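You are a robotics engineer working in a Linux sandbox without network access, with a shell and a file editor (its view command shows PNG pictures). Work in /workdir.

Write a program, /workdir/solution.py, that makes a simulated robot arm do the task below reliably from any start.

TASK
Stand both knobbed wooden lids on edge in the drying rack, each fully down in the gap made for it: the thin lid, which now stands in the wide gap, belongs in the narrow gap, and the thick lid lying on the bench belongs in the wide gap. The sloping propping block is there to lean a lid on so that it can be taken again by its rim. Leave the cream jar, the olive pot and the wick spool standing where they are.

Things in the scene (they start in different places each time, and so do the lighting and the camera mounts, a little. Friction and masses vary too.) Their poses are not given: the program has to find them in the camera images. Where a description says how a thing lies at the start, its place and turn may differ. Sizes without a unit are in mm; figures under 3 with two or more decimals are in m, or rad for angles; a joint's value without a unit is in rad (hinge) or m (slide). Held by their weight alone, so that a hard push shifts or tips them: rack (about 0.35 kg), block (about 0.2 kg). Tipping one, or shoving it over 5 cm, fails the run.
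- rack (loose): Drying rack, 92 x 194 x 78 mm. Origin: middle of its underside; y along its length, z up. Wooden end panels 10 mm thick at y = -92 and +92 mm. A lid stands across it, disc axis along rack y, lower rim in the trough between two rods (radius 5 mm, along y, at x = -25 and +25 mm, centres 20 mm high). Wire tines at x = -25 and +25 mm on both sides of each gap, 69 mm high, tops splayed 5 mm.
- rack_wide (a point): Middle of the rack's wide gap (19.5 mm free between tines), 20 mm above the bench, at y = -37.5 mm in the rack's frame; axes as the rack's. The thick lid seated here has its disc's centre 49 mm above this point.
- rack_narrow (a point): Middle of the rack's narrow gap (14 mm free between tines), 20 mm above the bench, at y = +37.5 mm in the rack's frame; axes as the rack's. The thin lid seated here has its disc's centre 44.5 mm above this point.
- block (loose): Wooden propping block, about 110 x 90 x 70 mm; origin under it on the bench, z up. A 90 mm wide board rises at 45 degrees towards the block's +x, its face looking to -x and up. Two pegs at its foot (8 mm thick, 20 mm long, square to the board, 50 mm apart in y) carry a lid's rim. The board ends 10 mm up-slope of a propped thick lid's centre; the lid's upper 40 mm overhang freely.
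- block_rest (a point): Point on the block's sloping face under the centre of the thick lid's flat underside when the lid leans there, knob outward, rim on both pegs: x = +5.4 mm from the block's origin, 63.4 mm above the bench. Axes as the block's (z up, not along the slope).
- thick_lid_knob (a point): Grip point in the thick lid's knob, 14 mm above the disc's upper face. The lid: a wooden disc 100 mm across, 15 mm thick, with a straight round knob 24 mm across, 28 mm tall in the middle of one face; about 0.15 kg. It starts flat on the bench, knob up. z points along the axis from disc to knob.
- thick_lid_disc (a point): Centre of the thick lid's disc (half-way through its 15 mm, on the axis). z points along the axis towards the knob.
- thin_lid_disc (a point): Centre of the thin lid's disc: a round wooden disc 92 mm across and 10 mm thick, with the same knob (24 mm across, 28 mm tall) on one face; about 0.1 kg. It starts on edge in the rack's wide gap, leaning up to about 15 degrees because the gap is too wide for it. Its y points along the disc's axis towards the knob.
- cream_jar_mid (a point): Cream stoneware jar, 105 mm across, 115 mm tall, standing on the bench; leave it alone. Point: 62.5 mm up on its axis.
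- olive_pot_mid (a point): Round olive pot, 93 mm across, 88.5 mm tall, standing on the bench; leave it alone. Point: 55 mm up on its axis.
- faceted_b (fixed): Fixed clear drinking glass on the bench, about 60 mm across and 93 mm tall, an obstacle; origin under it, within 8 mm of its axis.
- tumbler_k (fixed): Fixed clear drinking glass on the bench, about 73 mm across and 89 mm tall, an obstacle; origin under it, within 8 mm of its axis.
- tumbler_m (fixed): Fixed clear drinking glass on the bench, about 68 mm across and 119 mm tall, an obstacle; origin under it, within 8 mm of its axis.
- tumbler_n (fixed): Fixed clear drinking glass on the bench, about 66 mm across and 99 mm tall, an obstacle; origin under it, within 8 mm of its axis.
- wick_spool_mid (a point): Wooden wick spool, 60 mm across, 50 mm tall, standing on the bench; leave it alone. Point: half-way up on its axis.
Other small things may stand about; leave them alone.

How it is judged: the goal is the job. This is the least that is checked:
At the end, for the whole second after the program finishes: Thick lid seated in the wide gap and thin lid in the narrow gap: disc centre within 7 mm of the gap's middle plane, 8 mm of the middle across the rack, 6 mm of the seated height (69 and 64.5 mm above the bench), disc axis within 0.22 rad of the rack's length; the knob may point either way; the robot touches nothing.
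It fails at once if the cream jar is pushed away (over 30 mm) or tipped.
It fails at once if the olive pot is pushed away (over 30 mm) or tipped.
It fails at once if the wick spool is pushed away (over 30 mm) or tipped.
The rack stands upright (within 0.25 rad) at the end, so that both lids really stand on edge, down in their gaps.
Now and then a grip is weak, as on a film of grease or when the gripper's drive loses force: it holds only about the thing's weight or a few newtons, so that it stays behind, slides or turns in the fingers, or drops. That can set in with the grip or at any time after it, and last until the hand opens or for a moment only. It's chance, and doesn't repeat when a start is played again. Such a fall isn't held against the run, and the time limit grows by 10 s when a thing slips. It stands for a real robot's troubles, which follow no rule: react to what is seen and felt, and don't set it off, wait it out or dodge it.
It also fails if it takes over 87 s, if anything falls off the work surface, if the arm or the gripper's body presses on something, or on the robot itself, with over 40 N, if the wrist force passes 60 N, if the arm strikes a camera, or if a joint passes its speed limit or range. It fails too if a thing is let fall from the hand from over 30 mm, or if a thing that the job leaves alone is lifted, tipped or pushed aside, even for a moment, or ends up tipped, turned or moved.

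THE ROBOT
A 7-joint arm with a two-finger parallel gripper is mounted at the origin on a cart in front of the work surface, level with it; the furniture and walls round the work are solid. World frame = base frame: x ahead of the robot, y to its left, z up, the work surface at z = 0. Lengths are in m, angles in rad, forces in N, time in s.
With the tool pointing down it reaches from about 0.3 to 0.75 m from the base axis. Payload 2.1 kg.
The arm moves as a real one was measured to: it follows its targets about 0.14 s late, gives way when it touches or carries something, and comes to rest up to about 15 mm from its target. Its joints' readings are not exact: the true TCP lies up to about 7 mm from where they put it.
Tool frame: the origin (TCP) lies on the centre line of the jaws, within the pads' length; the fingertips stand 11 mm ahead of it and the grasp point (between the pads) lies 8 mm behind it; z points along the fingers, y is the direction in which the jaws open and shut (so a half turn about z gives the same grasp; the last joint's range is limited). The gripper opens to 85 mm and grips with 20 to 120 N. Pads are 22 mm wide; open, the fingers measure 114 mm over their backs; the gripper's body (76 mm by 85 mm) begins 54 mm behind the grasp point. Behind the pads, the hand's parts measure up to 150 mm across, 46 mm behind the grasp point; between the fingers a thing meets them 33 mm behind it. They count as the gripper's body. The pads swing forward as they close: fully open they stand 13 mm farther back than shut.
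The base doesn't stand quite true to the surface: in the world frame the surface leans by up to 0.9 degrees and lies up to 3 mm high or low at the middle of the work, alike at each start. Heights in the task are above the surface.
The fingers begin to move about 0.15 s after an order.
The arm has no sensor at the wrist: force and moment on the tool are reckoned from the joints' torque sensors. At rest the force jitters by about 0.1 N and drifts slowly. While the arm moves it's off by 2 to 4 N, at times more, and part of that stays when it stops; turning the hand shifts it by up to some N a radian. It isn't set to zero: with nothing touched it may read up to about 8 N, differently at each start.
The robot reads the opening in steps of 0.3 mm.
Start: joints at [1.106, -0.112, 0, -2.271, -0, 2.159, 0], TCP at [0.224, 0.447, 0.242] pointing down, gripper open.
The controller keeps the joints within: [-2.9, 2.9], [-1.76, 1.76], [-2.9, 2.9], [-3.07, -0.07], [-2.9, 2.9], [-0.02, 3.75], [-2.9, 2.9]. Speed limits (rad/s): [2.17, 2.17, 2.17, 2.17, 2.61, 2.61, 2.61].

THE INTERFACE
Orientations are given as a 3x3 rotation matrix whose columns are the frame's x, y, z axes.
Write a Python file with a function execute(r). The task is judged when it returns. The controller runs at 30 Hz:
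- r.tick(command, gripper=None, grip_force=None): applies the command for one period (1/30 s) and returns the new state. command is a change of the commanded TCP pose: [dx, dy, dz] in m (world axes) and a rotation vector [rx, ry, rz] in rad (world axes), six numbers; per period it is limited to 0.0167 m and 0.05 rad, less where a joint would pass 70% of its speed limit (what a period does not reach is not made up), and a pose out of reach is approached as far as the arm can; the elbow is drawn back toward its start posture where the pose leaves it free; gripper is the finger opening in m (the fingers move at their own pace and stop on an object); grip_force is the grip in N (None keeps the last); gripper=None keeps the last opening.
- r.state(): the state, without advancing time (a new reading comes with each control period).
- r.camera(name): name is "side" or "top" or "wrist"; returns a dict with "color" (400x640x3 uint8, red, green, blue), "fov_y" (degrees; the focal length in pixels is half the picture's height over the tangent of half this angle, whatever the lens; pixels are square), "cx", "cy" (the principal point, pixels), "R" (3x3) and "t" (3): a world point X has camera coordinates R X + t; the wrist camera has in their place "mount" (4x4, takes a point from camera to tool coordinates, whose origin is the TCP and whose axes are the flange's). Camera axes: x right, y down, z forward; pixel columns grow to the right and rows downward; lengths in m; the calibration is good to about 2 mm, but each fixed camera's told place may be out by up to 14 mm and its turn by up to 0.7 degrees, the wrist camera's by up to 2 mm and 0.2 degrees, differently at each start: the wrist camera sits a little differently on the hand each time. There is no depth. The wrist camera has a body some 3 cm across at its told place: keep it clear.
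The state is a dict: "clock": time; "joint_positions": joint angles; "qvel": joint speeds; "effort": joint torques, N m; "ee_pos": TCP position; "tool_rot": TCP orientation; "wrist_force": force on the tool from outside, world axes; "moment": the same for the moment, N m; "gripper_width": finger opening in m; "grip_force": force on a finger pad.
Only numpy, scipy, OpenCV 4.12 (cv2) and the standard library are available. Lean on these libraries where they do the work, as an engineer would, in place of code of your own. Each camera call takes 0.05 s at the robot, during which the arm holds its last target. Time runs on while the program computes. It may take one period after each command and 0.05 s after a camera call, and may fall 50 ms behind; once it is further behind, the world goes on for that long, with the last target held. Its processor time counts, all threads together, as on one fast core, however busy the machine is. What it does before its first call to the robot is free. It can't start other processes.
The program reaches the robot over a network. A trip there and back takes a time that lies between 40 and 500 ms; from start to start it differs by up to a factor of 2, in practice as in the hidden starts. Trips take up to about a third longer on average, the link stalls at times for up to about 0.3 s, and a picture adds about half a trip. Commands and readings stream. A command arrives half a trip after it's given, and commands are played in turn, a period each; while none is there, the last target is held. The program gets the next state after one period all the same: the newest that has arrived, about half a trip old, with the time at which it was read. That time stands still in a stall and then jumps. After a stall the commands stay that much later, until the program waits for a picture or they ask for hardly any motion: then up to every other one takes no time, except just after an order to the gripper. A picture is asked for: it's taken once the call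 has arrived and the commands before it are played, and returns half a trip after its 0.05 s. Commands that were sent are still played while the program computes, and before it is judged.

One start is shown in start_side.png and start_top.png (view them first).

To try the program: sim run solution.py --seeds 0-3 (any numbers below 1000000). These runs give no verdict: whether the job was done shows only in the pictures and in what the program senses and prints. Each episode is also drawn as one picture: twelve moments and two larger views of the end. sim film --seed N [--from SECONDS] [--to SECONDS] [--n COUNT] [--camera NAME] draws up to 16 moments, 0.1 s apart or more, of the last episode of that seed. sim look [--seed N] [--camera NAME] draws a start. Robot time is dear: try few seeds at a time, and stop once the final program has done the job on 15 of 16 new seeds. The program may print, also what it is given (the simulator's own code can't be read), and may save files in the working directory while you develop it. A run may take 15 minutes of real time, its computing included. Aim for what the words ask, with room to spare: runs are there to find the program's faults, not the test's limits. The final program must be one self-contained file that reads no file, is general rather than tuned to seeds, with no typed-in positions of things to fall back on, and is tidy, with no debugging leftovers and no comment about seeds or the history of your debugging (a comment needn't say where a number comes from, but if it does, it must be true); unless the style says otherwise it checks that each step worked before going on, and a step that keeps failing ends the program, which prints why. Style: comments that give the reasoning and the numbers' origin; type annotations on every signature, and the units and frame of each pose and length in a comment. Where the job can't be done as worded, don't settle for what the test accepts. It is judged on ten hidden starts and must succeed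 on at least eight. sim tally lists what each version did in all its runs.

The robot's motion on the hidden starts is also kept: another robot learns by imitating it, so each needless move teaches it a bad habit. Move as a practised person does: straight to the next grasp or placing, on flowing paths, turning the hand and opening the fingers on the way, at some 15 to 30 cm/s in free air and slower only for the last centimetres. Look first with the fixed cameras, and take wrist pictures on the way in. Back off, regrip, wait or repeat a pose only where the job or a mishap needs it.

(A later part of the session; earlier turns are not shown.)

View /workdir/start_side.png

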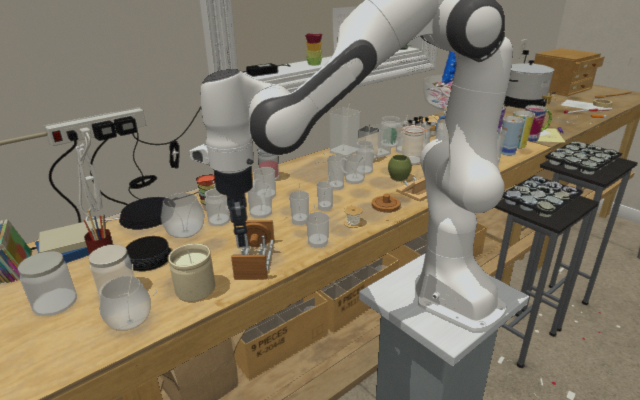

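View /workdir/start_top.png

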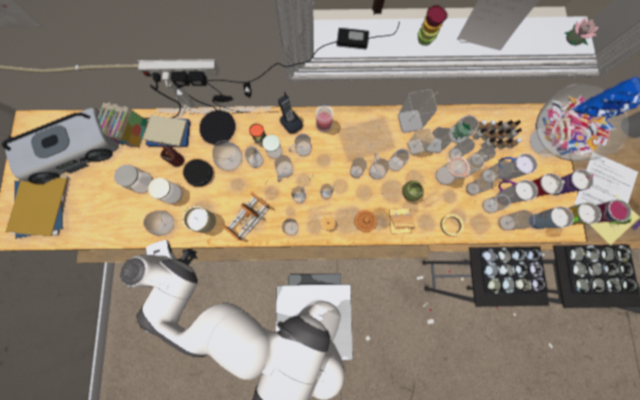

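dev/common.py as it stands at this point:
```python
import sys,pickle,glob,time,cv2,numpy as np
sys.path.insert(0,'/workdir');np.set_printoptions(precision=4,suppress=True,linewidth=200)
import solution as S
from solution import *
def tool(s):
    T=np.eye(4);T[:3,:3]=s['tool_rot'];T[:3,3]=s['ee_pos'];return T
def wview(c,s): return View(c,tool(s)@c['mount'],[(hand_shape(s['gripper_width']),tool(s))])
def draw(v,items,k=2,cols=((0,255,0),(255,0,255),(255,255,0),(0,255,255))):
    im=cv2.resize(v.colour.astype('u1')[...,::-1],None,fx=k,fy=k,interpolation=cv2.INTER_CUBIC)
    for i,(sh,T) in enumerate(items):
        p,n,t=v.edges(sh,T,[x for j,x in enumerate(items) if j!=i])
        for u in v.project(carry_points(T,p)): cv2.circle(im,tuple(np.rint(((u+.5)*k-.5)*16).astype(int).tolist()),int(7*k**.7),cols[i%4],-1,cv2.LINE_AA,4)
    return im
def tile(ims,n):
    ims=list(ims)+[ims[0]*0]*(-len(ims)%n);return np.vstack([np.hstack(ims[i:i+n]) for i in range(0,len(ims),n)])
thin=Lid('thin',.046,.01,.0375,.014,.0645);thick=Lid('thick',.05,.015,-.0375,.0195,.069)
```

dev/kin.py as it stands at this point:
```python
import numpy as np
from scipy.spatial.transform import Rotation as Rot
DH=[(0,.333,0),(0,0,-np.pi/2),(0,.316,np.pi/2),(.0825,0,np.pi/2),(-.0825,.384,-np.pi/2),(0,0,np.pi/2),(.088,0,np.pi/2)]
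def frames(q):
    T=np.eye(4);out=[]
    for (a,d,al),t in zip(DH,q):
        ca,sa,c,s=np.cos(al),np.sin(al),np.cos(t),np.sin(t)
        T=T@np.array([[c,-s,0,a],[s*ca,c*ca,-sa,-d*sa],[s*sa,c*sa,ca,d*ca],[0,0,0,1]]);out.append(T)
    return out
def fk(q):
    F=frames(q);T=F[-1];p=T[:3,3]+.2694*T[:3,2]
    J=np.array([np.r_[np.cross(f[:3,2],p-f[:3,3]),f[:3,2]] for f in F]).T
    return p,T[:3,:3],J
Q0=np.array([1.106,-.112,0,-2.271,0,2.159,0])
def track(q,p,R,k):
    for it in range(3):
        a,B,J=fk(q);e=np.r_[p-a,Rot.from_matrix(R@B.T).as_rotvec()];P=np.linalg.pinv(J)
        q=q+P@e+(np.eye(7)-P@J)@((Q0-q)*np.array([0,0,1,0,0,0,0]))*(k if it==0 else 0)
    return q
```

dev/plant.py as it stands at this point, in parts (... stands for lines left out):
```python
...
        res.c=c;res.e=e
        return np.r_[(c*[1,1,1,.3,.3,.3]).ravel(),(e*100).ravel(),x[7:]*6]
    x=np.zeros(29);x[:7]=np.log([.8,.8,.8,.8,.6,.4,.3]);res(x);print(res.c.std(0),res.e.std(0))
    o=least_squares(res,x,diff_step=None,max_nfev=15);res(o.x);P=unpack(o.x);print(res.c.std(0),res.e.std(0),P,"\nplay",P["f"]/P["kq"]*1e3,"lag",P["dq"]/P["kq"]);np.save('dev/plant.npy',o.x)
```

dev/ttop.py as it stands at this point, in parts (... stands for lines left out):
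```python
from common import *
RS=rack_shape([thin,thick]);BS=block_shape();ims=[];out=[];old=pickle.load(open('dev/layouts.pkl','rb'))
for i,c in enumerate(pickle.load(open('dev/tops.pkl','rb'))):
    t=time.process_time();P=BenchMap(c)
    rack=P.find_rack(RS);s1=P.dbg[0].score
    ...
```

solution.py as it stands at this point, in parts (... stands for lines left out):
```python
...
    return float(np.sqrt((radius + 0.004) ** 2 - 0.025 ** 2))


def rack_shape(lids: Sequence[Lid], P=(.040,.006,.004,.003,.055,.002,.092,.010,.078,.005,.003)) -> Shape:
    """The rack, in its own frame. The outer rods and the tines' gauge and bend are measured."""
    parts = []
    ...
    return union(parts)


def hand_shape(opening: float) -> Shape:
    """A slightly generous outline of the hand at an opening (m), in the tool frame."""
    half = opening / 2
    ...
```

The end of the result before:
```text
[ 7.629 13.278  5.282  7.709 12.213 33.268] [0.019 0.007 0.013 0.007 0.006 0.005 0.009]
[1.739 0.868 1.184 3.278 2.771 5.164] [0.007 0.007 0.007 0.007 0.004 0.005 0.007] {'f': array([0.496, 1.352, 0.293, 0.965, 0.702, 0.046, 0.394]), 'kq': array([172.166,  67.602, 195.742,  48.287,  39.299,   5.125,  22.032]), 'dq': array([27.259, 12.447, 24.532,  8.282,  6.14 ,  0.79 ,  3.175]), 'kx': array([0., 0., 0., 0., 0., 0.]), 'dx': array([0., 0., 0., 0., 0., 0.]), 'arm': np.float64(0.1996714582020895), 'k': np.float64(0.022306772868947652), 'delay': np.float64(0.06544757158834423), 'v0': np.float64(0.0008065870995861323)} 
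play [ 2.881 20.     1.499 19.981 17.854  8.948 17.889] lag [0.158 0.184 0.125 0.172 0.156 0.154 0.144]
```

```bash
cd /workdir; python3 - <<'EOF'
s=open('dev/p2_things.py').read()
a=s.index("def rack_shape");b=s.index("def hand_shape")
s=s[:a]+'''def rack_shape(lids: Sequence[Lid]) -> Shape:
    """The rack, in its own frame. The outer rods and the tines' gauge and bend are measured."""
    parts = []
    for side in (-1, 1):
        # The panels' edges are rounded, so they look 1 mm smaller than they are.
        parts.append(box((0.091, 0.009, 0.078), make_pose((0, side * 0.092, 0.039)), RED))
        for x, z, radius in ((0.025, 0.020, 0.005), (0.0405, 0.0087, 0.004)):
            parts.append(rod((side * x, -0.087, z), (side * x, 0.087, z), radius, METAL))
        for lid, way in product(lids, (-1, 1)):
            x, y = side * 0.025, lid.gap_y + way * (lid.gap_width / 2 + 0.003)
            parts.append(rod((x, y, 0.020), (x, y, 0.057), 0.0032, METAL, 8))
            parts.append(rod((x, y, 0.057), (x, y + way * 0.005, TINE_TOP), 0.0032, METAL, 8))
    return union(parts)


def block_shape() -> Shape:
    """The block, in its own frame. Its base, post and board are measured."""
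    board_middle = BLOCK_REST - UP_SLOPE * 0.034 - OFF_SLOPE * 0.005
    parts = [box((0.110, 0.090, 0.011), make_pose((-0.0125, 0, 0.0055)), PLAIN),
             box((0.012, 0.070, 0.046), make_pose((0.006, 0, 0.033)), PLAIN),
             box((0.085, 0.088, 0.010), axes_pose(board_middle, OFF_SLOPE, (0, 1, 0)), PLAIN)]
    for y in (-0.025, 0.025):
        root = BLOCK_REST - UP_SLOPE * above_pegs(0.05) + (0, y, 0)
        parts.append(rod(root, root + OFF_SLOPE * 0.022, 0.004, METAL))
    return union(parts)


def hand_shape(opening: float) -> Shape:
    """What the hand hides from the wrist camera at an opening (m), in the tool frame.

    The outlines (y, z) are drawn a little outside the fingers as that camera sees them.
    """
    inner = opening / 2
    tip = FINGERTIP + 0.001 - 0.013 * (opening / 0.085) ** 2.5  # The pads swing back on an arc.
    knuckle = 0.06 + 0.4 * inner
    pad = [(inner - 0.002, tip), (inner + 0.009, tip), (inner + 0.016, tip - 0.017),
           (inner + 0.016, tip - 0.041), (inner - 0.002, tip - 0.041)]
    links = [(inner, tip - 0.043), (inner + 0.032, tip - 0.040), (knuckle, -0.07),
             (knuckle, -0.09), (0.008, -0.09)]
    parts = [box((0.060, 0.085, 0.070), make_pose((0, 0, -0.115)), PLAIN)]
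    for side, (outline, width) in product((-1, 1), ((pad, 0.024), (links, 0.034))):
        corners = np.array(outline) * (side, 1)
        parts.append(prism(corners[ConvexHull(corners).vertices], width,
                           axes_pose((0, 0, 0), (1, 0, 0), UP), PLAIN))
    return union(parts)


# Points (m, tool frame) on the bulky parts of the half-open hand: the links, the body, and the
# wrist camera's housing.
HAND_POINTS = np.vstack([grid((-0.018, 0.018), (-0.045, 0.045), [-0.025]),
                         grid((-0.018, 0.018), (-0.070, 0, 0.070), [-0.054]),
                         grid((-0.038, 0.038), (-0.042, 0, 0.042), (-0.062, -0.1, -0.14)),
                         grid((-0.104, -0.068), (-0.040, -0.004), [-0.113, -0.149])])


'''
open('dev/p2_things.py','w').write(s)
EOF
cat > dev/p4_arm.py <<'EOF'
# --------------------------------------------------------------------------------------- arm

PERIOD = 1 / 30
JOINT_RANGE = np.array([[-2.9, -1.76, -2.9, -3.07, -2.9, -0.02, -2.9],
                        [2.9, 1.76, 2.9, -0.07, 2.9, 3.75, 2.9]])
JOINT_SPEED = np.array([2.17, 2.17, 2.17, 2.17, 2.61, 2.61, 2.61])
# The Franka Panda's published links (a, d, alpha), which reproduce this arm's readings.
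LINKS = [make_pose((a, 0, 0), (alpha, 0, 0)) @ make_pose((0, 0, d)) for a, d, alpha in (
    (0, 0.333, 0), (0, 0, -np.pi / 2), (0, 0.316, np.pi / 2), (0.0825, 0, np.pi / 2),
    (-0.0825, 0.384, -np.pi / 2), (0, 0, np.pi / 2), (0.088, 0, np.pi / 2))]
TCP_FROM_LAST_JOINT = make_pose((0, 0, 0.2694))
# Fitted to logged motion: the share by which the controller draws joint 3 back to zero in a
# period, and how far (rad) friction keeps each joint short of its target.
ELBOW_PULL = 0.025
JOINT_PLAY = np.array([0.004, 0.011, 0.004, 0.015, 0.014, 0.007, 0.015])

FAST, BRISK, SLOW = 0.28, 0.15, 0.06  # m/s: in free air, near things, the last centimetres.
TURN_SPEED = 1.2  # rad/s
GRIP_FORCE = 70.0
POINTING_DOWN = make_pose(turn=(np.pi, 0, 0))

Leg = tuple[Array, float]  # A tool pose to pass, and the speed (m/s) on the way to it.


def kinematics(joints: Array) -> tuple[Array, Array, Array]:
    """Tool poses, Jacobians (world axes) and wrist centres (m) for rows of joint angles."""
    frame, frames = np.eye(4), []
    for link, angles in zip(LINKS, joints.T):
        spin = np.tile(np.eye(4), (len(joints), 1, 1))
        spin[:, 0, 0] = spin[:, 1, 1] = np.cos(angles)
        spin[:, 1, 0], spin[:, 0, 1] = np.sin(angles), -np.sin(angles)
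        frame = frame @ link @ spin
        frames.append(frame)
    tool = frame @ TCP_FROM_LAST_JOINT
    axes, origins = np.stack(frames, -1)[:, :3, 2], np.stack(frames, -1)[:, :3, 3]
    jacobians = np.hstack([np.cross(axes, tool[:, :3, 3:] - origins, axis=1), axes])
    return tool, jacobians, origins[..., 4]


def joint_steps(joints: Array, jacobians: Array, motions: Array, periods: float) -> Array:
    """How the controller moves the joints (rad) for small tool motions lasting some periods."""
    pull = np.zeros_like(joints)
    pull[:, 2] = -ELBOW_PULL * periods * joints[:, 2]
    wanted = motions[..., None] - jacobians @ pull[..., None]
    transposed = jacobians.swapaxes(1, 2)
    damped = jacobians @ transposed + 1e-4 * np.eye(6)
    return pull + (transposed @ np.linalg.solve(damped, wanted))[..., 0]


def to_course(poses: Array) -> Array:
    """Tool poses as rows of place (m), tilt about world x and y, and yaw (rad).

    Paths are straight in these. The yaw is kept within a half turn of the arm's bearing, so
    that the hand always turns the way which the last joint's range allows.
    """
    places, pointing = poses[:, :3, 3], poses[:, :3, 2]
    tilts = unit(np.cross(pointing, UP)) * np.arccos(np.clip(-pointing[:, 2:], -1, 1))
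    heading = Rotation.from_rotvec(-tilts).apply(poses[:, :3, 0])
    bearing = np.arctan2(places[:, 1], places[:, 0])
    twist = (np.arctan2(heading[:, 1], heading[:, 0]) - bearing + np.pi) % (2 * np.pi) - np.pi
    return np.column_stack([places, tilts[:, :2], bearing + twist])


def from_course(course: Array) -> Array:
    """The tool poses for rows of place, tilt and yaw."""
    tilts = Rotation.from_rotvec(np.column_stack([course[:, 3:5], np.zeros(len(course))]))
    poses = np.tile(np.eye(4), (len(course), 1, 1))
    poses[:, :3, :3] = (tilts * Rotation.from_rotvec(course[:, 5:] * UP)).as_matrix()
    poses[:, :3, 3] = course[:, :3]
    return poses @ POINTING_DOWN


def route_costs(joints: Array, routes: Array) -> Array:
    """How awkward each route (routes, poses, 4, 4) is when the arm starts at the given joints.

    The cost is the joints' travel (rad), plus fines for nearing a joint's limit, for being out
    of reach and for folding the wrist up against the base.
    """
    steps = 8
    joints = np.tile(joints, (len(routes), 1))
    costs = np.zeros(len(routes))
    tool, jacobians, wrists = kinematics(joints)
    start = to_course(tool)
    for poses in routes.swapaxes(0, 1):
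        end = to_course(poses)
        for share in (*np.arange(1, steps + 1) / steps, 1):  # Once more at the end, to settle.
            goal = from_course(start + share * (end - start))
            turns = Rotation.from_matrix(goal[:, :3, :3] @ tool[:, :3, :3].swapaxes(1, 2))
            motions = np.hstack([goal[:, :3, 3] - tool[:, :3, 3], turns.as_rotvec()])
            moves = np.clip(joint_steps(joints, jacobians, motions, 6), -0.6, 0.6)
            joints = joints + moves
            tool, jacobians, wrists = kinematics(joints)
            margins = np.minimum(joints - JOINT_RANGE[0], JOINT_RANGE[1] - joints)
            costs += np.linalg.norm(moves, axis=1) + 10 * np.maximum(0.2 - margins, 0).sum(1)
            costs += 50 * np.maximum(0.26 - np.linalg.norm(wrists[:, :2], axis=1), 0)
        # Near full stretch (the elbow is straight at -0.47 rad) the arm follows poorly.
        costs += 5 * np.maximum(joints[:, 3] + 1.1, 0)
        costs += 500 * np.linalg.norm(goal[:, :3, 3] - tool[:, :3, 3], axis=1)
        start = end
    return costs


class Arm:
    """Leads the tool along smooth paths, making up for the arm's friction and sag."""

    def __init__(self, robot: Any) -> None:
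        self.robot = robot
        self.state = robot.state()
        self.target = self.pose  # Where the tool is meant to be.
        self.sent = self.pose  # What the controller has been told.
        self.recent = deque([self.target], maxlen=18)  # Targets that the arm may still be at.
        self.play = np.zeros(7)  # Lead (rad) that each joint needs against its friction.
        self.trim = np.zeros(6)  # Lead (m, rad; world axes) against all remaining error.
        self.opening = self.state["gripper_width"]  # As ordered.
        self.gripped = 0.0  # Width (m) of what should be between the fingers.

    @property
    def pose(self) -> Array:
        """The tool's pose by the joints' readings."""
        pose = make_pose(self.state["ee_pos"])
        pose[:3, :3] = self.state["tool_rot"]
        return pose

    def tick(self, target: Array, yielding: bool = False) -> None:
        """Steer towards a tool pose for one period. If yielding, don't force the height."""
        # The arm runs late, so its error is taken from the nearest of the recent targets.
        pose, recent = self.pose, np.array(self.recent)
        distances = np.sum(((recent - pose)[:, :3] * (0.15, 0.15, 0.15, 1)) ** 2, (1, 2))
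        error = difference(recent[distances.argmin()], pose)
        # The gain (1/s) suits the loop's delay of about 0.3 s.
        correction = 2.0 * PERIOD * np.clip(error, *np.outer((-1, 1), [0.01] * 3 + [0.04] * 3))
        if yielding:
            correction[2] = 0
        self.trim += correction
        joints = np.array(self.state["joint_positions"])[None]
        jacobians = kinematics(joints)[1]
        motion = difference(target, self.target) + correction
        moves = joint_steps(joints, jacobians, motion[None], 1)[0]
        # A joint's lead changes sides within a few mrad of its reversing.
        self.play += (np.sign(moves) * JOINT_PLAY - self.play) * -np.expm1(-np.abs(moves) / 0.004)
        command = difference(displaced(target, self.trim + jacobians[0] @ self.play), self.sent)
        # Stay within what the controller carries out in full, or self.sent would go wrong.
        speeds = np.abs(joint_steps(joints, jacobians, command[None], 1)[0]) / PERIOD
        command /= max(1, np.linalg.norm(command[:3]) / 0.016, np.linalg.norm(command[3:]) / 0.049,
                       np.max(speeds / JOINT_SPEED) / 0.62)
        self.sent = displaced(self.sent, command)
        self.target = target
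        self.recent.append(target)
        self.state = self.robot.tick(command, self.opening, GRIP_FORCE)
        if self.state["gripper_width"] < self.gripped - 0.004:
            self.gripped = 0.0
            raise Mishap("the lid slipped out of the fingers")

    def path(self, legs: Sequence[Leg], blend: float) -> Array:
        """One tool pose a period along the legs, with starts and corners eased over blend (s)."""
        course = to_course(np.array([self.target, *(pose for pose, _ in legs)]))
        runs = np.diff(course, axis=0)
        times = np.maximum(np.linalg.norm(runs[:, :3], axis=1) / [speed for _, speed in legs],
                           np.linalg.norm(runs[:, 3:], axis=1) / TURN_SPEED)
        times = np.append(0, np.cumsum(times + 1e-6))
        window = np.hanning(round(blend / PERIOD) + 2)[1:-1]
        clock = np.arange(2 - len(window), times[-1] / PERIOD + len(window)) * PERIOD
        return from_course(np.column_stack([
            np.convolve(np.interp(clock, times, values), window / window.sum(), "valid")
            for values in course.T]))

    def move(self, *legs: Leg, blend: float = 0.45) -> None:
        """Go along the legs in one flowing motion."""
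        for pose in self.path(legs, blend):
            self.tick(pose)

    def feel_way(self, *legs: Leg, limit: float) -> bool:
        """Go along the legs unless a force of limit (N) opposes; say whether the end was reached."""
        forces = deque(maxlen=12)
        poses = self.path(legs, 0.3)
        ahead = unit(poses[-1, :3, 3] - poses[0, :3, 3])
        for pose in poses:
            self.tick(pose, yielding=np.linalg.norm((pose - poses[-1])[:3, 3]) < 0.006)
            # The reading wanders by some N, so only a rise within the last 0.4 s counts.
            forces.append(-ahead @ self.state["wrist_force"])
            if len(forces) > 3 and min(list(forces)[-2:]) - np.median(forces) > limit:
                self.give_way()
                return False
        return True

    def give_way(self) -> None:
        """Stop pressing: make the place that the tool has reached its target."""
        self.target = self.pose
        self.recent.extend([self.target] * self.recent.maxlen)

    def work_fingers(self, opening: float, done: Callable[[], bool]) -> None:
        """Order an opening (m) and hold still until done, for 1.5 s at most."""
        self.opening = opening
        for _ in range(45):
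            self.tick(self.target, yielding=True)
            if done():
                return

    def grip(self, width: float) -> None:
        """Close on something of the given width (m), and check that it is there."""
        widths = deque(maxlen=3)

        def stopped() -> bool:
            widths.append(self.state["gripper_width"])
            return len(widths) == 3 and np.ptp(widths) < 0.0004 and widths[-1] < width + 0.004

        self.work_fingers(0.0, stopped)
        if abs(widths[-1] - width) > 0.004:
            raise Mishap(f"the fingers closed to {widths[-1] * 1000:.0f} mm, not {width * 1000:.0f}")
        self.gripped = width

    def release(self, opening: float) -> None:
        """Open to the given width (m); return as soon as the pads are well clear."""
        self.gripped = 0.0
        clear = min(self.state["gripper_width"] + 0.008, opening - 0.002)
        self.work_fingers(opening, lambda: self.state["gripper_width"] > clear)

    def look(self) -> tuple[View, Array]:
        """A wrist picture, and the tool's pose at the moment it was taken."""
        picture = self.robot.camera("wrist")
        self.state = self.robot.state()
        tool = self.pose
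        hand = hand_shape(self.state["gripper_width"])
        return View(picture, tool @ picture["mount"], [(hand, tool)]), tool


EOF
cat > dev/p5_job.py <<'EOF'
# --------------------------------------------------------------------------------------- job

CLEAR_HEIGHT = 0.14  # Things travel above this; the tallest glass is 119 mm.
RIM_GRIP = 0.0355  # From the disc's centre to the TCP: the fingertips stay 12 mm off the knob.
ATTEMPTS = 4

# Expected errors (m, rad) of a guess along and about a thing's own axes, for View.refine.
STANDING = (0.010, 0.010, 0.006, 0.02, 0.02, 0.1)  # Rack or block on the bench.
LYING = (0.010, 0.010, 0.005, 0.02, 0.02, 1e-4)  # Lid flat on the bench.
RESTING = (0.003, 0.003, 0.005, 0.08, 0.08, 1e-4)  # Lid in the rack or on the block.
LOOSE = (0.015, 0.015, 0.015, 0.3, 0.3, 1e-4)  # Lid that has fallen.
BY_RIM = (0.003, 0.003, 0.002, 0.01, 0.01, 1e-4)  # The pads fix the disc's plane.
BY_KNOB = (0.003, 0.002, 0.003, 0.015, 0.1, 1e-4)  # It can swing about the line of the jaws.


def rim_grasp(lid_pose: Array, side: float, swing: float) -> Array:
    """Tool pose with a pad on each face of the disc, near its highest point.

    side (+-1) says which way round the hand is, swing (rad) how far round the rim it is moved.
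    """
    upright = axes_pose(lid_pose[:3, 3], lid_pose[:3, 2], UP) @ make_pose(turn=UP * swing)
    return upright @ axes_pose((0, RIM_GRIP, 0), (0, -1, 0), UP * side)


def knob_grasp(lid: Lid, yaw: float, lean: float) -> Array:
    """Tool pose on the knob, leaning (rad) to the camera's side, with the jaws' yaw (rad)."""
    face = axes_pose(lid.pose[:3, 3], lid.pose[:3, 2], (-np.sin(yaw), np.cos(yaw), 0))
    # The tool's line meets the knob's axis 18 mm up; the pads' corners stay 4 mm off the disc.
    tips = (0.014 - PAD_HALF_WIDTH * np.sin(lean)) / np.cos(lean)
    return (face @ make_pose(UP * (lid.thickness / 2 + 0.018), (0, -lean, 0)) @ POINTING_DOWN
            @ make_pose(UP * (tips - FINGERTIP)))


def in_hand(lid_pose: Array, tool: Array, tool_axis: Vector) -> Array:
    """The lid's pose in the tool frame, spun so that its y axis lies along a tool axis."""
    held = np.linalg.inv(tool) @ lid_pose
    return axes_pose(held[:3, 3], held[:3, 2], tool_axis)


def backed_off(tool: Array, distance: float) -> Array:
    """The tool pose drawn back along the fingers (m)."""
    return tool @ make_pose(-UP * distance)


def raised_to(tool: Array, height: float) -> Array:
    """The tool pose lifted straight up to a height (m), if it is lower."""
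    return shifted(tool, UP * max(height - tool[2, 3], 0))


def blended(start: Array, end: Array, share: float, place: Vector) -> Array:
    """A tool pose at the place (m) that has made a share of the turn from start to end."""
    first, last = to_course(np.array([start, end]))
    return from_course(np.append(place, (first + share * (last - first))[3:])[None])[0]


class Job:
    """What is known of the scene, and the steps that change it."""

    def __init__(self, robot: Any, thin: Lid, thick: Lid, rack: Shape, block: Shape) -> None:
        """Find everything roughly with the top camera."""
        self.lids, self.rack_shape, self.block_shape = (thin, thick), rack, block
        self.map = BenchMap(robot.camera("top"))
        self.arm = Arm(robot)
        self.block = self.map.find_block(block)
        thick.pose = self.map.find_flat_lid(thick)
        self.rack = self.map.find_rack(rack)
        # The rack's ends look alike from afar; the wide gap is the one with the thin lid in it.
        thin.pose = self.map.confirm(thin.shape, [self.seat(thin, gap, way) for gap, way
                                                  in product(self.lids, (-1, 1))], thin.name)
        if self.gap_holding(thin) is not thick:
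            self.rack = self.rack @ make_pose(turn=UP * np.pi)
        self.layout_is_rough = True

    # Where things are and belong.

    def seat(self, lid: Lid, gap: Lid, way: float) -> Array:
        """The lid's pose upright in the gap made for the lid `gap`, knob to rack y * way."""
        return self.rack @ axes_pose((0, gap.gap_y, lid.seat_z), (0, way, 0), UP)

    def gap_holding(self, lid: Lid) -> Lid | None:
        """The lid in whose gap this one stands, if it stands in a gap."""
        local = np.linalg.inv(self.rack) @ lid.pose
        for gap in self.lids:
            off = np.abs(local[:3, 3] - (0, gap.gap_y, lid.seat_z))
            if np.all(off < 0.013) and abs(local[1, 2]) > np.cos(0.45):
                return gap
        return None

    def is_seated(self, lid: Lid) -> bool:
        """Whether the lid is fully down in its own gap; stricter than the task's limits."""
        local = np.linalg.inv(self.rack) @ lid.pose
        off = np.abs(local[:3, 3] - (0, lid.gap_y, lid.seat_z))
        return bool(np.all(off < (0.006, 0.006, 0.005)) and abs(local[1, 2]) > np.cos(0.2))

    def is_propped(self, lid: Lid) -> bool:
        """Whether the lid leans on the block."""
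        return bool(np.linalg.norm((self.block @ lid.on_block() - lid.pose)[:3, 3]) < 0.015)

    def rest_of_scene(self, lid: Lid) -> list[Placed]:
        """The rack, the block and the other lid, as far as they are near enough to hide this one."""
        things = [(self.rack_shape, self.rack), (self.block_shape, self.block),
                  *((other.shape, other.pose) for other in self.lids if other is not lid)]
        return [(shape, pose) for shape, pose in things
                if np.linalg.norm((pose - lid.pose)[:2, 3]) < 0.2]

    # Measuring with the wrist camera.

    def measure_rack(self, view: View) -> None:
        """Update the rack's pose. The first time, this also shows the top camera's error."""
        lids = [(lid.shape, lid.pose) for lid in self.lids]
        if self.layout_is_rough:  # The top camera's calibration is worth up to 30 mm here.
            fit = view.locate(self.rack_shape, turned(self.rack, UP, (-0.06, 0, 0.06)),
                              level_shifts(0.036), STANDING, tries=2)
        else:
            fit = view.locate(self.rack_shape, [self.rack], level_shifts(0.009), STANDING, lids)
            if not fit.good:  # A falling lid may have knocked it.
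                fit = view.locate(self.rack_shape, turned(self.rack, UP, np.arange(-4, 5) * 0.06),
                                  level_shifts(0.036), STANDING, tries=3)
        if not fit.good:
            raise Mishap("the wrist camera does not show the rack")
        if self.layout_is_rough:
            error = (fit.pose - self.rack)[:3, 3]
            self.block = shifted(self.block, error)
            self.map.corner += error[:2]
            for lid in self.lids:
                lid.pose = shifted(lid.pose, error)
            self.layout_is_rough = False
        self.rack = fit.pose

    def measure_block(self, view: View, lid: Lid) -> None:
        """Update the block's pose from a picture in which the lid may cover part of it."""
        level = axes_pose(self.block[:3, 3], UP, self.block[:3, 1])
        fit = view.locate(self.block_shape, turned(level, UP, np.arange(-3, 4) * 0.05),
                          level_shifts(0.021), STANDING, [(lid.shape, lid.pose)], tries=3)
        if not fit.good:
            raise Mishap("the wrist camera does not show the block")
        self.block = fit.pose

    def measure_lid(self, view: View, lid: Lid) -> None:
        """Update the pose of a lid that lies or stands about where it is thought to."""
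        gap = self.gap_holding(lid)
        if gap:
            self.measure_rack(view)
            # In a gap a lid leans either way about a line 25 mm below its centre.
            pivot = make_pose((0, -0.025, 0))
            poses = [pose @ np.linalg.inv(pivot) for way in (-1, 1) for pose in
                     turned(self.seat(lid, gap, way) @ pivot, (1, 0, 0), np.arange(-3, 4) * 0.1)]
            shifts, spread = np.outer((-0.002, 0, 0.002), self.rack[:3, 1]), RESTING
        elif lid.pose[2, 2] > 0.98:
            poses, shifts, spread = [lid.pose], level_shifts(0.024), LYING
        else:
            steps = np.arange(-3, 4) * 0.003
            poses, shifts = [lid.pose], grid(steps, steps, steps)
            spread = RESTING if self.is_propped(lid) else LOOSE
        fit = view.locate(lid.shape, poses, shifts, spread, self.rest_of_scene(lid), tries=2)
        if not fit.good:
            raise Mishap(f"the {lid.name} is not where it was expected")
        lid.pose = fit.pose

    def measure_held(self, view: View, tool: Array, lid: Lid, held: Array, by_rim: bool) -> Array:
        """The held lid's pose in the tool frame, since it may have slid or swung in the fingers."""
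        expected = tool @ held
        spread = BY_RIM if by_rim else BY_KNOB
        fit = view.refine(lid.shape, expected, spread)
        if by_rim:
            poses = [expected]
            shifts = grid(np.arange(-8, 9), [0], np.arange(-2, 9)) * 0.003
        else:
            poses = [tool @ make_pose(turn=(0, angle, 0)) @ held for angle in np.arange(-7, 8) * 0.12]
            shifts = grid(np.arange(-2, 3), [0], np.arange(-1, 7)) * 0.003
        other = view.locate(lid.shape, poses, shifts @ tool[:3, :3].T, spread)
        if other.score > fit.score + 0.05:
            fit = other
        lid.pose = fit.pose if fit.good else expected
        return in_hand(lid.pose, tool, -UP if by_rim else (0, 1, 0))

    # Choosing and travelling.

    def best_route(self, routes: Sequence[Sequence[Array]]) -> int:
        """Index of the list of tool poses that is easiest on the arm and clearest of obstacles."""
        routes = np.array(routes)
        points = (routes[..., None, :3, :3] @ HAND_POINTS[..., None])[..., 0] + routes[..., None, :3, 3]
        # How far each point is inside a margin of 20 mm round anything up to 120 mm tall.
        intrusion = np.minimum(0.02 - self.map.clearance(points), CLEAR_HEIGHT - points[..., 2])
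        intrusion = np.maximum(intrusion, 0.03 - points[..., 2]).clip(0).max(2).sum(1)
        costs = route_costs(self.arm.state["joint_positions"], routes) + 150 * intrusion
        self.costs=costs,intrusion
        return int(costs.argmin())

    def travel_to(self, hover: Array) -> None:
        """Take the empty hand to a tool pose, over whatever stands between."""
        here, height = self.arm.target, CLEAR_HEIGHT + 0.025
        legs = [(hover, FAST)]
        if np.linalg.norm((hover - here)[:2, 3]) > 0.08:
            legs[:0] = [(raised_to(pose, height), FAST) for pose in (here, hover) if pose[2, 3] < height - 0.005]
        self.arm.move(*legs)

    def close_in(self, grasp: Array, width: float, lid: Lid) -> None:
        """Go in along the fingers to the tool pose, and grip something of that width (m)."""
        if not self.arm.feel_way((backed_off(grasp, 0.035), BRISK), (backed_off(grasp, 0.012), 0.1),
                                 (grasp, SLOW), limit=10.0):
            raise Mishap(f"the fingers struck something on the way to the {lid.name}")
        self.arm.grip(width)

    # The steps.

    def prop(self, lid: Lid) -> None:
        """Take a flat-lying lid by its knob and lean it on the block."""
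        def placing(held: Array) -> Array:  # The camera goes up-slope, where it is safe.
            return self.block @ lid.on_block() @ np.linalg.inv(held)

        # A grasp that leans one way halves the lean needed the other way at the block, where
        # the arm is near the end of its reach and the glasses stand close.
        options = list(product(np.arange(-6, 6) * np.pi / 6, (0.2, 0.35, 0.5)))
        grasps = [knob_grasp(lid, *option) for option in options]
        option = options[self.best_route([(grasp, placing(in_hand(lid.pose, grasp, (0, 1, 0))))
                                          for grasp in grasps])]
        self.arm.opening = 0.05
        self.travel_to(raised_to(knob_grasp(lid, *option), CLEAR_HEIGHT + 0.02))
        self.measure_lid(self.arm.look()[0], lid)
        grasp = knob_grasp(lid, *option)
        self.close_in(grasp, 2 * KNOB_RADIUS, lid)
        held = in_hand(lid.pose, grasp, (0, 1, 0))

        # The lid hides what is under it, so the block is measured from 15 cm to one side.
        height = CLEAR_HEIGHT + 0.06  # The tilted rim hangs 60 mm below the TCP.
        offset = carry_points(np.linalg.inv(self.block), grasp[:3, 3])
        aside = self.block[:3, :3] @ (np.clip(offset[0] / 3, -0.04, 0.04), np.copysign(0.15, offset[1]), 0)
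        lookout = raised_to(shifted(placing(held), aside), height)
        self.arm.move((shifted(grasp, UP * 0.04), BRISK),
                      (blended(grasp, lookout, 0.25, (*grasp[:2, 3], height - 0.02)), FAST),
                      (lookout, FAST), blend=0.55)
        view, tool = self.arm.look()
        planned, held = held, self.measure_held(view, tool, lid, held, by_rim=False)
        if held[:3, 2] @ planned[:3, 2] < np.cos(0.3):
            self.set_down(lid, held, (grasp @ planned)[:3, 3])
            raise Mishap(f"the {lid.name} swung in the fingers")
        self.measure_block(view, lid)

        # Lowered plumb, the lid meets the board and the pegs together.
        place = placing(held)
        self.arm.move((raised_to(place, height - 0.01), FAST), (shifted(place, UP * 0.04), FAST))
        self.arm.feel_way((place, SLOW), limit=4.0)
        lid.pose = self.block @ lid.on_block()
        self.arm.release(0.05)

    def set_down(self, lid: Lid, held: Array, centre: Array) -> None:
        """Lay a lid held by its knob (pose in the tool frame) flat at a world point (m)."""
        flat = axes_pose(centre, UP, self.arm.target[:3, 1])
        place = flat @ np.linalg.inv(held)
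        self.arm.move((raised_to(place, CLEAR_HEIGHT + 0.05), FAST), (shifted(place, UP * 0.04), FAST))
        self.arm.feel_way((place, SLOW), limit=4.0)
        lid.pose = flat
        self.arm.release(0.05)

    def take_by_rim(self, lid: Lid) -> tuple[Array, float]:
        """Grip a standing or leaning lid. Returns its pose in the tool frame and its knob's way."""
        def squared() -> Array:
            # In a gap the closing jaws stand the lid upright, which leaves it play both ways.
            gap = self.gap_holding(lid)
            return self.seat(lid, gap, way) if gap else lid.pose

        way = np.sign(lid.pose[:3, 2] @ self.rack[:3, 1])
        in_gap = self.gap_holding(lid) is not None
        options = list(product((-1, 1), [0] if in_gap else (-0.4, -0.2, 0, 0.2, 0.4)))
        ways = [way] if in_gap else (-1, 1)
        routes = []
        for option, seat_way in product(options, ways):
            grasp = rim_grasp(squared(), *option)
            held = in_hand(squared(), grasp, -UP)
            routes.append((backed_off(grasp, 0.05), grasp,
                           raised_to(self.seat(lid, lid, seat_way) @ np.linalg.inv(held), 0.2)))
        choice = self.best_route(routes)
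        option, grasp = options[choice // len(ways)], routes[choice][1]
        seat_tool = routes[choice][2]

        if self.is_propped(lid) and np.linalg.norm((self.arm.target - lid.pose)[:3, 3]) < 0.05:
            # Straight from the knob: back off it, then swing round over the top of the rim.
            off_knob, hover = backed_off(self.arm.target, 0.04), backed_off(grasp, 0.055)
            over = lid.pose[:3, 3] + self.block[:3, :3] @ (0.065 * UP_SLOPE + 0.06 * OFF_SLOPE)
            self.arm.move((off_knob, BRISK), (blended(off_knob, hover, 0.55, over), FAST), (hover, FAST))
        else:
            self.arm.opening = 0.066 if in_gap else 0.05
            self.travel_to(backed_off(grasp, 0.085))
        self.measure_lid(self.arm.look()[0], lid)
        grasp = rim_grasp(squared(), *option)
        self.close_in(grasp, lid.thickness, lid)
        pose = squared()
        pose = axes_pose(pose[:3, 3], pose[:3, 2] * np.sign(pose[:3, 2] @ lid.pose[:3, 2]), UP)
        held = in_hand(pose, grasp, -UP)
        return held, np.sign(seat_tool[:3, :3] @ held[:3, 2] @ self.rack[:3, 1])

    def insert(self, lid: Lid, held: Array, way: float) -> None:
        """Carry a lid held by its rim to its gap, stand it there and let go."""
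        def seating() -> Array:
            return self.seat(lid, lid, way) @ np.linalg.inv(held)

        here = self.arm.target
        hover = shifted(seating(), UP * 0.065)  # The rim is then 20 mm above the tines.
        if self.gap_holding(lid):
            self.arm.move((shifted(here, UP * 0.07), BRISK), (hover, BRISK))
        else:
            height = CLEAR_HEIGHT + RIM_GRIP + lid.radius
            self.arm.move((shifted(here, UP * 0.04), BRISK),
                          (blended(here, hover, 0.2, (*here[:2, 3], height)), FAST),
                          (raised_to(hover, height + 0.01), FAST), (hover, BRISK), blend=0.55)
        for _ in range(3):
            view, tool = self.arm.look()
            held = self.measure_held(view, tool, lid, held, by_rim=True)
            self.measure_rack(view)
            seated = seating()
            self.arm.feel_way((shifted(seated, UP * 0.052), SLOW), (shifted(seated, -UP * 0.001), SLOW), limit=6.0)
            # Stopped by a tine's top, the lid would be some 40 mm high.
            if (self.arm.pose - seated)[2, 3] < 0.022:
                break
            print(f"The {lid.name} caught on the tines.")
            self.arm.move((shifted(seated, UP * 0.07), BRISK))
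        else:
            raise Mishap(f"the {lid.name} does not go into its gap")
        lid.pose = self.seat(lid, lid, way)
        self.arm.release(0.045)
        self.arm.move((shifted(self.arm.target, UP * 0.07), BRISK))
        self.measure_lid(self.arm.look()[0], lid)
        if not self.is_seated(lid):
            raise Mishap(f"the {lid.name} is not seated")

    def stow(self, lid: Lid) -> None:
        """Bring a lid to its gap from wherever it is."""
        if lid.pose[2, 2] > 0.9:
            self.prop(lid)
        self.insert(lid, *self.take_by_rim(lid))

    def run(self) -> None:
        for lid in self.lids:
            self.stow(lid)


def execute(r: Any) -> None:
    """Do the job with the robot r, or print why it could not be done."""
    thin = Lid("thin lid", 0.046, 0.010, gap_y=0.0375, gap_width=0.014, seat_z=0.0645)
    thick = Lid("thick lid", 0.050, 0.015, gap_y=-0.0375, gap_width=0.0195, seat_z=0.069)
    try:
        Job(r, thin, thick, rack_shape([thin, thick]), block_shape()).run()
    except Mishap as mishap:
        print(f"Giving up: {mishap}.")
    else:
        print("Both lids are seated.")
EOF
cat dev/p[1-9]_*.py > solution.py
cat > dev/mock.py <<'EOF'
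# offline kinematic mock: real top picture, fitted plant, perfect wrist perception
from common import *
import kin,plant
class Mock:
    def __init__(s,top,dyn=False):
        s.top=top;s.q=kin.Q0.copy();s.qc=s.q.copy();s.v=np.zeros(7);s.t=0;s.w=.085;s.g=.085;s.stop=0;s.log=[];s.dyn=dyn;s.hist=[s.q.copy()]*3;s.P=plant.unpack(np.load('dev/plant.npy'));s.clip=0
        p,R,_=kin.fk(s.q);s.T=np.eye(4);s.T[:3,:3]=R;s.T[:3,3]=p
    def state(s):
        p,R,_=kin.fk(s.q);return dict(clock=s.t,joint_positions=s.q.copy(),qvel=s.v,ee_pos=p,tool_rot=R,wrist_force=np.zeros(3),gripper_width=s.w,grip_force=0)
    def adv(s):
        s.t+=1/30;s.hist.append(s.qc.copy())
        if s.dyn:
            M=plant.mass(s.q);J=kin.fk(s.q)[2]
            for a in (.5,1): s.q,s.v=plant.step(s.q,s.v,s.hist[-4]*(1-a)+a*s.hist[-3],M,J,s.P,1/60)
        else: s.q=s.q+.25*(s.hist[-3]-s.q)
        s.w=np.clip(max(s.g,s.stop),s.w-.004,s.w+.004)
    def tick(s,c,g=None,f=None):
        s.T=displaced(s.T,np.array(c));s.g=g;q=kin.track(s.qc,s.T[:3,3],s.T[:3,:3],.025);s.sp=np.max(np.abs(q-s.qc)*30/JOINT_SPEED);s.qc=q;s.adv();s.log.append((s.q.copy(),s.sp,s.job.arm.target,s.w));return s.state()
    def camera(s,n):
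        for i in range(6):s.adv()
        return s.top
def run(top,dyn=False):
    r=Mock(top,dyn);r.ev=[];r.ch=[]
    tn=Lid('thin',.046,.01,.0375,.014,.0645);tk=Lid('thick',.05,.015,-.0375,.0195,.069)
    j=Job(r,tn,tk,RS,BS);r.job=j;a=j.arm
    if not dyn: S.JOINT_PLAY=np.zeros(7)
    def look(): r.camera('');a.state=r.state();return None,a.pose
    a.look=look;j.measure_lid=j.measure_block=j.measure_rack=lambda *x:None;j.measure_held=lambda v,t,l,h,by_rim:h
    g0,r0,b0=a.grip,a.release,j.best_route
    def grip(w): r.stop=w;g0(w);r.ev.append(difference(a.pose,a.target))
    def rel(w): r.ev.append(difference(a.pose,a.target));r0(w)
    def br(x):
        t=time.process_time();k=b0(x);r.ch.append(f'{k}:{j.costs[0][k]:.1f}/{j.costs[1][k]*1e3:.0f}');r.tb=time.process_time()-t;return k
    a.grip,a.release,j.best_route=grip,rel,br
    j.run();return r
RS=rack_shape([thin,thick]);BS=block_shape()
if __name__=='__main__':
    for i,top in enumerate(pickle.load(open('dev/tops.pkl','rb'))):
        r=run(top);Q=np.array([l[0] for l in r.log]);m=np.minimum(Q-JOINT_RANGE[0],JOINT_RANGE[1]-Q).min(0);W=kinematics(Q)[2]
        print(i,round(r.t,1),r.ch,m[3:].round(2),'q4max %.2f q3 %.2f'%(Q[:,3].max(),abs(Q[:,2]).max()),'sp %.2f'%max(l[1] for l in r.log),'wr %.2f'%np.hypot(W[:,0],W[:,1]).min(),'err %.1f'%(1e3*np.abs(np.array(r.ev)[:,:3]).max()),'%.3f'%r.tb)
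EOF
OMP_NUM_THREADS=1 python3 dev/mock.py
```

```text
0 29.1 ['0:7.5/15', '3:6.8/19', '11:7.3/0'] [0.32 1.31 1.11 0.36] q4max -0.96 q3 0.57 sp 0.70 wr 0.26 err 4.9 0.017
1 27.0 ['1:4.2/15', '16:4.0/1', '8:6.5/0'] [0.59 1.81 0.59 1.83] q4max -1.22 q3 0.50 sp 0.56 wr 0.38 err 5.1 0.011
2 30.2 ['0:6.5/15', '18:4.9/0', '12:6.5/0'] [0.37 1.66 0.8  0.94] q4max -1.33 q3 0.50 sp 0.52 wr 0.28 err 5.1 0.010
3 29.4 ['1:9.3/15', '11:4.7/6', '11:9.2/0'] [0.29 1.81 1.18 0.56] q4max -1.85 q3 0.69 sp 0.61 wr 0.25 err 4.7 0.010
4 26.1 ['1:3.5/15', '15:4.3/0', '8:7.4/0'] [0.33 1.34 0.66 2.41] q4max -1.08 q3 0.63 sp 0.75 wr 0.31 err 5.1 0.013
5 28.6 ['0:14.4/15', '9:4.1/0', '10:5.8/0'] [0.22 1.97 1.01 1.03] q4max -1.41 q3 0.60 sp 0.51 wr 0.23 err 4.7 0.017
6 28.7 ['0:13.6/15', '15:3.4/0', '10:6.7/0'] [0.26 1.8  0.77 2.34] q4max -1.24 q3 0.63 sp 0.53 wr 0.24 err 4.7 0.016
7 27.3 ['1:3.9/15', '15:4.2/0', '8:8.7/0'] [0.37 1.93 0.72 1.93] q4max -1.58 q3 0.76 sp 0.54 wr 0.29 err 4.7 0.016
8 27.9 ['1:6.6/15', '12:2.4/0', '11:6.7/0'] [0.32 1.71 0.91 1.93] q4max -1.80 q3 0.65 sp 0.51 wr 0.27 err 5.1 0.011
9 27.9 ['1:6.0/15', '12:3.5/0', '8:7.9/0'] [0.34 0.67 0.87 1.7 ] q4max -1.46 q3 0.44 sp 0.95 wr 0.29 err 5.1 0.015
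10 26.9 ['1:3.4/15', '16:5.0/0', '8:6.6/0'] [0.39 2.   0.48 2.14] q4max -1.20 q3 0.68 sp 0.68 wr 0.32 err 4.9 0.011
11 26.0 ['1:3.6/15', '15:3.4/0', '8:7.6/0'] [0.32 1.42 0.69 2.34] q4max -1.53 q3 0.77 sp 0.69 wr 0.28 err 5.1 0.017
12 26.9 ['1:3.9/15', '29:5.0/0', '8:5.6/0'] [0.52 1.66 1.23 0.29] q4max -1.53 q3 0.56 sp 0.61 wr 0.34 err 4.9 0.019
13 26.9 ['1:4.1/15', '29:4.7/0', '8:6.9/0'] [0.32 1.58 1.22 0.37] q4max -1.52 q3 0.65 sp 0.61 wr 0.27 err 4.9 0.011
14 27.9 ['1:4.5/15', '12:3.5/0', '7:9.3/21'] [0.49 1.95 0.83 1.12] q4max -1.57 q3 0.59 sp 0.51 wr 0.33 err 5.1 0.010
15 27.2 ['1:3.4/15', '15:3.7/0', '9:7.1/0'] [0.31 1.67 0.68 0.16] q4max -1.42 q3 0.44 sp 0.62 wr 0.29 err 4.8 0.011
16 27.7 ['0:4.6/15', '12:3.7/0', '8:5.5/0'] [0.46 2.   0.82 1.29] q4max -1.81 q3 0.60 sp 0.52 wr 0.32 err 4.9 0.013
17 28.1 ['0:4.4/15', '12:3.6/0', '6:11.3/17'] [0.28 1.64 0.91 1.15] q4max -1.37 q3 0.61 sp 0.51 wr 0.26 err 5.1 0.010
18 28.4 ['1:3.5/15', '15:4.5/0', '7:12.8/16'] [ 0.28  1.56  0.7  -0.05] q4max -1.19 q3 0.52 sp 0.69 wr 0.26 err 5.1 0.011
19 27.5 ['1:3.4/15', '15:3.8/0', '9:6.8/0'] [0.35 1.88 0.68 0.12] q4max -1.44 q3 0.52 sp 0.56 wr 0.30 err 5.1 0.011
20 29.4 ['1:10.9/15', '15:4.9/0', '9:9.3/4'] [0.25 0.49 0.71 0.57] q4max -1.61 q3 0.36 sp 1.08 wr 0.24 err 4.9 0.011
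21 28.7 ['0:8.0/15', '6:3.4/0', '10:5.3/0'] [0.3  1.92 1.12 0.66] q4max -1.56 q3 0.49 sp 0.54 wr 0.26 err 4.9 0.011
22 27.3 ['0:3.8/15', '15:4.4/5', '9:5.3/0'] [0.58 2.08 0.85 2.11] q4max -1.11 q3 0.52 sp 0.47 wr 0.38 err 4.9 0.011
23 26.7 ['1:3.5/15', '16:4.5/0', '8:8.2/0'] [0.34 1.58 0.49 2.35] q4max -1.35 q3 0.73 sp 0.71 wr 0.28 err 5.1 0.012
24 29.4 ['1:8.2/15', '11:4.2/1', '12:6.7/0'] [0.3  1.52 1.14 0.3 ] q4max -1.40 q3 0.63 sp 0.61 wr 0.26 err 4.9 0.011
25 28.6 ['0:9.6/15', '16:5.1/0', '10:8.3/0'] [0.31 1.33 0.56 1.59] q4max -1.24 q3 0.57 sp 0.77 wr 0.26 err 5.5 0.013
26 27.1 ['0:4.3/15', '24:4.3/0', '9:6.3/0'] [0.48 1.7  1.02 0.99] q4max -1.32 q3 0.58 sp 0.52 wr 0.33 err 5.1 0.016
27 27.1 ['1:4.6/15', '29:4.8/0', '8:6.0/0'] [0.46 1.74 1.26 0.29] q4max -1.27 q3 0.56 sp 0.61 wr 0.32 err 4.9 0.011
28 26.5 ['1:3.5/15', '15:4.4/1', '8:6.4/0'] [0.31 2.04 0.69 2.14] q4max -1.16 q3 0.85 sp 0.57 wr 0.29 err 4.8 0.013
29 27.2 ['1:4.1/15', '24:4.9/0', '8:6.9/0'] [0.38 1.71 1.04 0.88] q4max -1.46 q3 0.67 sp 0.54 wr 0.30 err 4.9 0.017
30 28.7 ['1:8.6/15', '9:3.2/0', '11:6.6/0'] [0.3  1.8  0.98 0.99] q4max -1.66 q3 0.60 sp 0.50 wr 0.26 err 4.9 0.011
31 27.0 ['0:3.8/15', '29:7.3/0', '9:6.5/0'] [0.41 1.64 1.2  0.3 ] q4max -1.01 q3 0.67 sp 0.67 wr 0.30 err 4.8 0.021
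32 30.2 ['0:9.4/15', '5:5.4/1', '9:11.8/0'] [0.3  0.6  0.76 0.28] q4max -1.25 q3 0.53 sp 1.05 wr 0.26 err 4.9 0.011
33 27.0 ['1:4.3/15', '25:4.2/0', '6:7.8/12'] [0.35 1.75 1.2  0.7 ] q4max -1.24 q3 0.59 sp 0.58 wr 0.28 err 4.9 0.022
34 28.5 ['1:9.1/15', '9:3.0/0', '9:11.8/23'] [0.26 0.57 0.88 1.13] q4max -1.59 q3 0.44 sp 0.97 wr 0.26 err 5.1 0.023
35 28.9 ['1:7.0/15', '15:4.8/0', '8:8.9/0'] [0.37 0.64 0.73 2.19] q4max -1.14 q3 0.55 sp 1.12 wr 0.28 err 4.8 0.011
36 27.7 ['0:4.2/15', '12:3.7/1', '8:5.7/0'] [0.56 2.09 0.89 0.83] q4max -1.32 q3 0.55 sp 0.48 wr 0.35 err 4.9 0.023
37 27.7 ['1:7.1/15', '9:4.0/0', '11:5.9/0'] [0.32 1.7  0.99 1.1 ] q4max -1.05 q3 0.49 sp 0.58 wr 0.26 err 4.9 0.010
38 27.1 ['0:3.7/15', '15:3.7/0', '9:7.1/0'] [0.44 1.86 0.76 2.17] q4max -1.22 q3 0.69 sp 0.62 wr 0.31 err 5.1 0.011
39 28.1 ['0:11.4/15', '12:2.6/0', '10:6.8/0'] [0.26 1.63 0.94 2.04] q4max -1.62 q3 0.66 sp 0.48 wr 0.24 err 5.1 0.012
40 29.6 ['0:12.4/15', '11:5.2/10', '10:6.1/0'] [0.23 1.48 1.14 0.82] q4max -1.51 q3 0.41 sp 0.60 wr 0.23 err 4.9 0.012
41 27.0 ['0:4.5/15', '29:5.1/6', '9:6.0/0'] [0.47 1.88 1.29 0.33] q4max -1.83 q3 0.60 sp 0.61 wr 0.32 err 4.9 0.012
42 28.4 ['1:6.3/15', '15:4.6/0', '11:8.7/0'] [0.31 1.14 0.73 1.58] q4max -1.11 q3 0.49 sp 0.76 wr 0.28 err 5.1 0.010
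43 27.2 ['1:5.8/15', '15:3.7/0', '11:5.7/0'] [0.32 1.67 0.7  2.12] q4max -1.59 q3 0.58 sp 0.61 wr 0.29 err 5.1 0.012
44 29.7 ['1:6.8/15', '15:3.9/0', '10:7.6/0'] [0.29 1.5  0.71 0.12] q4max -1.56 q3 0.56 sp 0.54 wr 0.27 err 4.8 0.011
45 26.6 ['0:4.8/15', '28:3.8/0', '9:4.8/0'] [0.61 1.96 1.29 0.45] q4max -1.64 q3 0.41 sp 0.58 wr 0.38 err 5.0 0.011
46 29.3 ['1:9.1/15', '3:3.9/1', '9:9.9/0'] [0.16 0.38 0.76 0.36] q4max -1.74 q3 0.44 sp 1.21 wr 0.23 err 5.1 0.011
47 27.0 ['1:3.5/15', '29:6.0/6', '8:5.7/0'] [0.54 1.96 1.33 0.28] q4max -1.53 q3 0.62 sp 0.62 wr 0.34 err 4.9 0.012
48 29.1 ['1:7.8/15', '9:4.0/0', '11:9.0/0'] [0.33 1.6  0.93 1.11] q4max -1.50 q3 0.67 sp 0.50 wr 0.27 err 4.7 0.017
49 27.2 ['0:3.7/15', '15:4.2/0', '7:11.4/40'] [0.51 2.13 0.76 1.95] q4max -1.02 q3 0.50 sp 0.58 wr 0.35 err 4.9 0.011
50 28.0 ['1:3.9/15', '12:4.2/0', '7:7.8/0'] [0.38 1.6  0.76 0.52] q4max -1.34 q3 0.53 sp 0.54 wr 0.30 err 5.1 0.011
51 27.6 ['1:3.8/15', '26:7.0/0', '8:6.7/0'] [0.56 2.01 1.22 0.57] q4max -0.80 q3 0.60 sp 0.74 wr 0.35 err 4.9 0.011
52 27.1 ['1:3.7/15', '18:4.0/0', '9:18.0/0'] [0.14 1.55 0.65 0.5 ] q4max -1.83 q3 0.52 sp 0.65 wr 0.21 err 5.2 0.010
53 28.2 ['1:8.5/15', '18:4.2/0', '11:7.2/0'] [0.33 1.47 0.68 2.36] q4max -1.42 q3 0.64 sp 0.58 wr 0.27 err 5.1 0.011
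The thick caught on the tines.
54 31.4 ['0:3.4/15', '29:11.2/0', '6:97949.4/40'] [-165.46 -111.86  -56.37  -15.91] q4max 0.00 q3 58.54 sp 895.00 wr 0.03 err 556.5 0.012
55 28.4 ['0:9.6/15', '15:4.6/0', '9:13.2/40'] [0.3  0.86 0.71 1.97] q4max -1.38 q3 0.49 sp 0.86 wr 0.25 err 5.1 0.016
56 28.6 ['1:8.1/15', '12:2.9/0', '11:6.8/0'] [0.31 1.6  0.92 1.88] q4max -1.29 q3 0.59 sp 0.53 wr 0.26 err 5.1 0.011
57 27.9 ['0:12.8/15', '15:3.6/0', '10:8.5/0'] [0.25 1.22 0.72 2.33] q4max -1.38 q3 0.66 sp 0.69 wr 0.24 err 4.9 0.020
58 28.2 ['0:9.0/15', '12:4.9/11', '14:7.5/5'] [0.26 1.58 0.98 1.61] q4max -0.99 q3 0.51 sp 0.58 wr 0.25 err 5.1 0.020
59 28.9 ['0:4.6/15', '9:5.4/0', '8:6.3/0'] [0.42 2.11 0.94 1.15] q4max -1.05 q3 0.57 sp 0.57 wr 0.34 err 4.9 0.016
```

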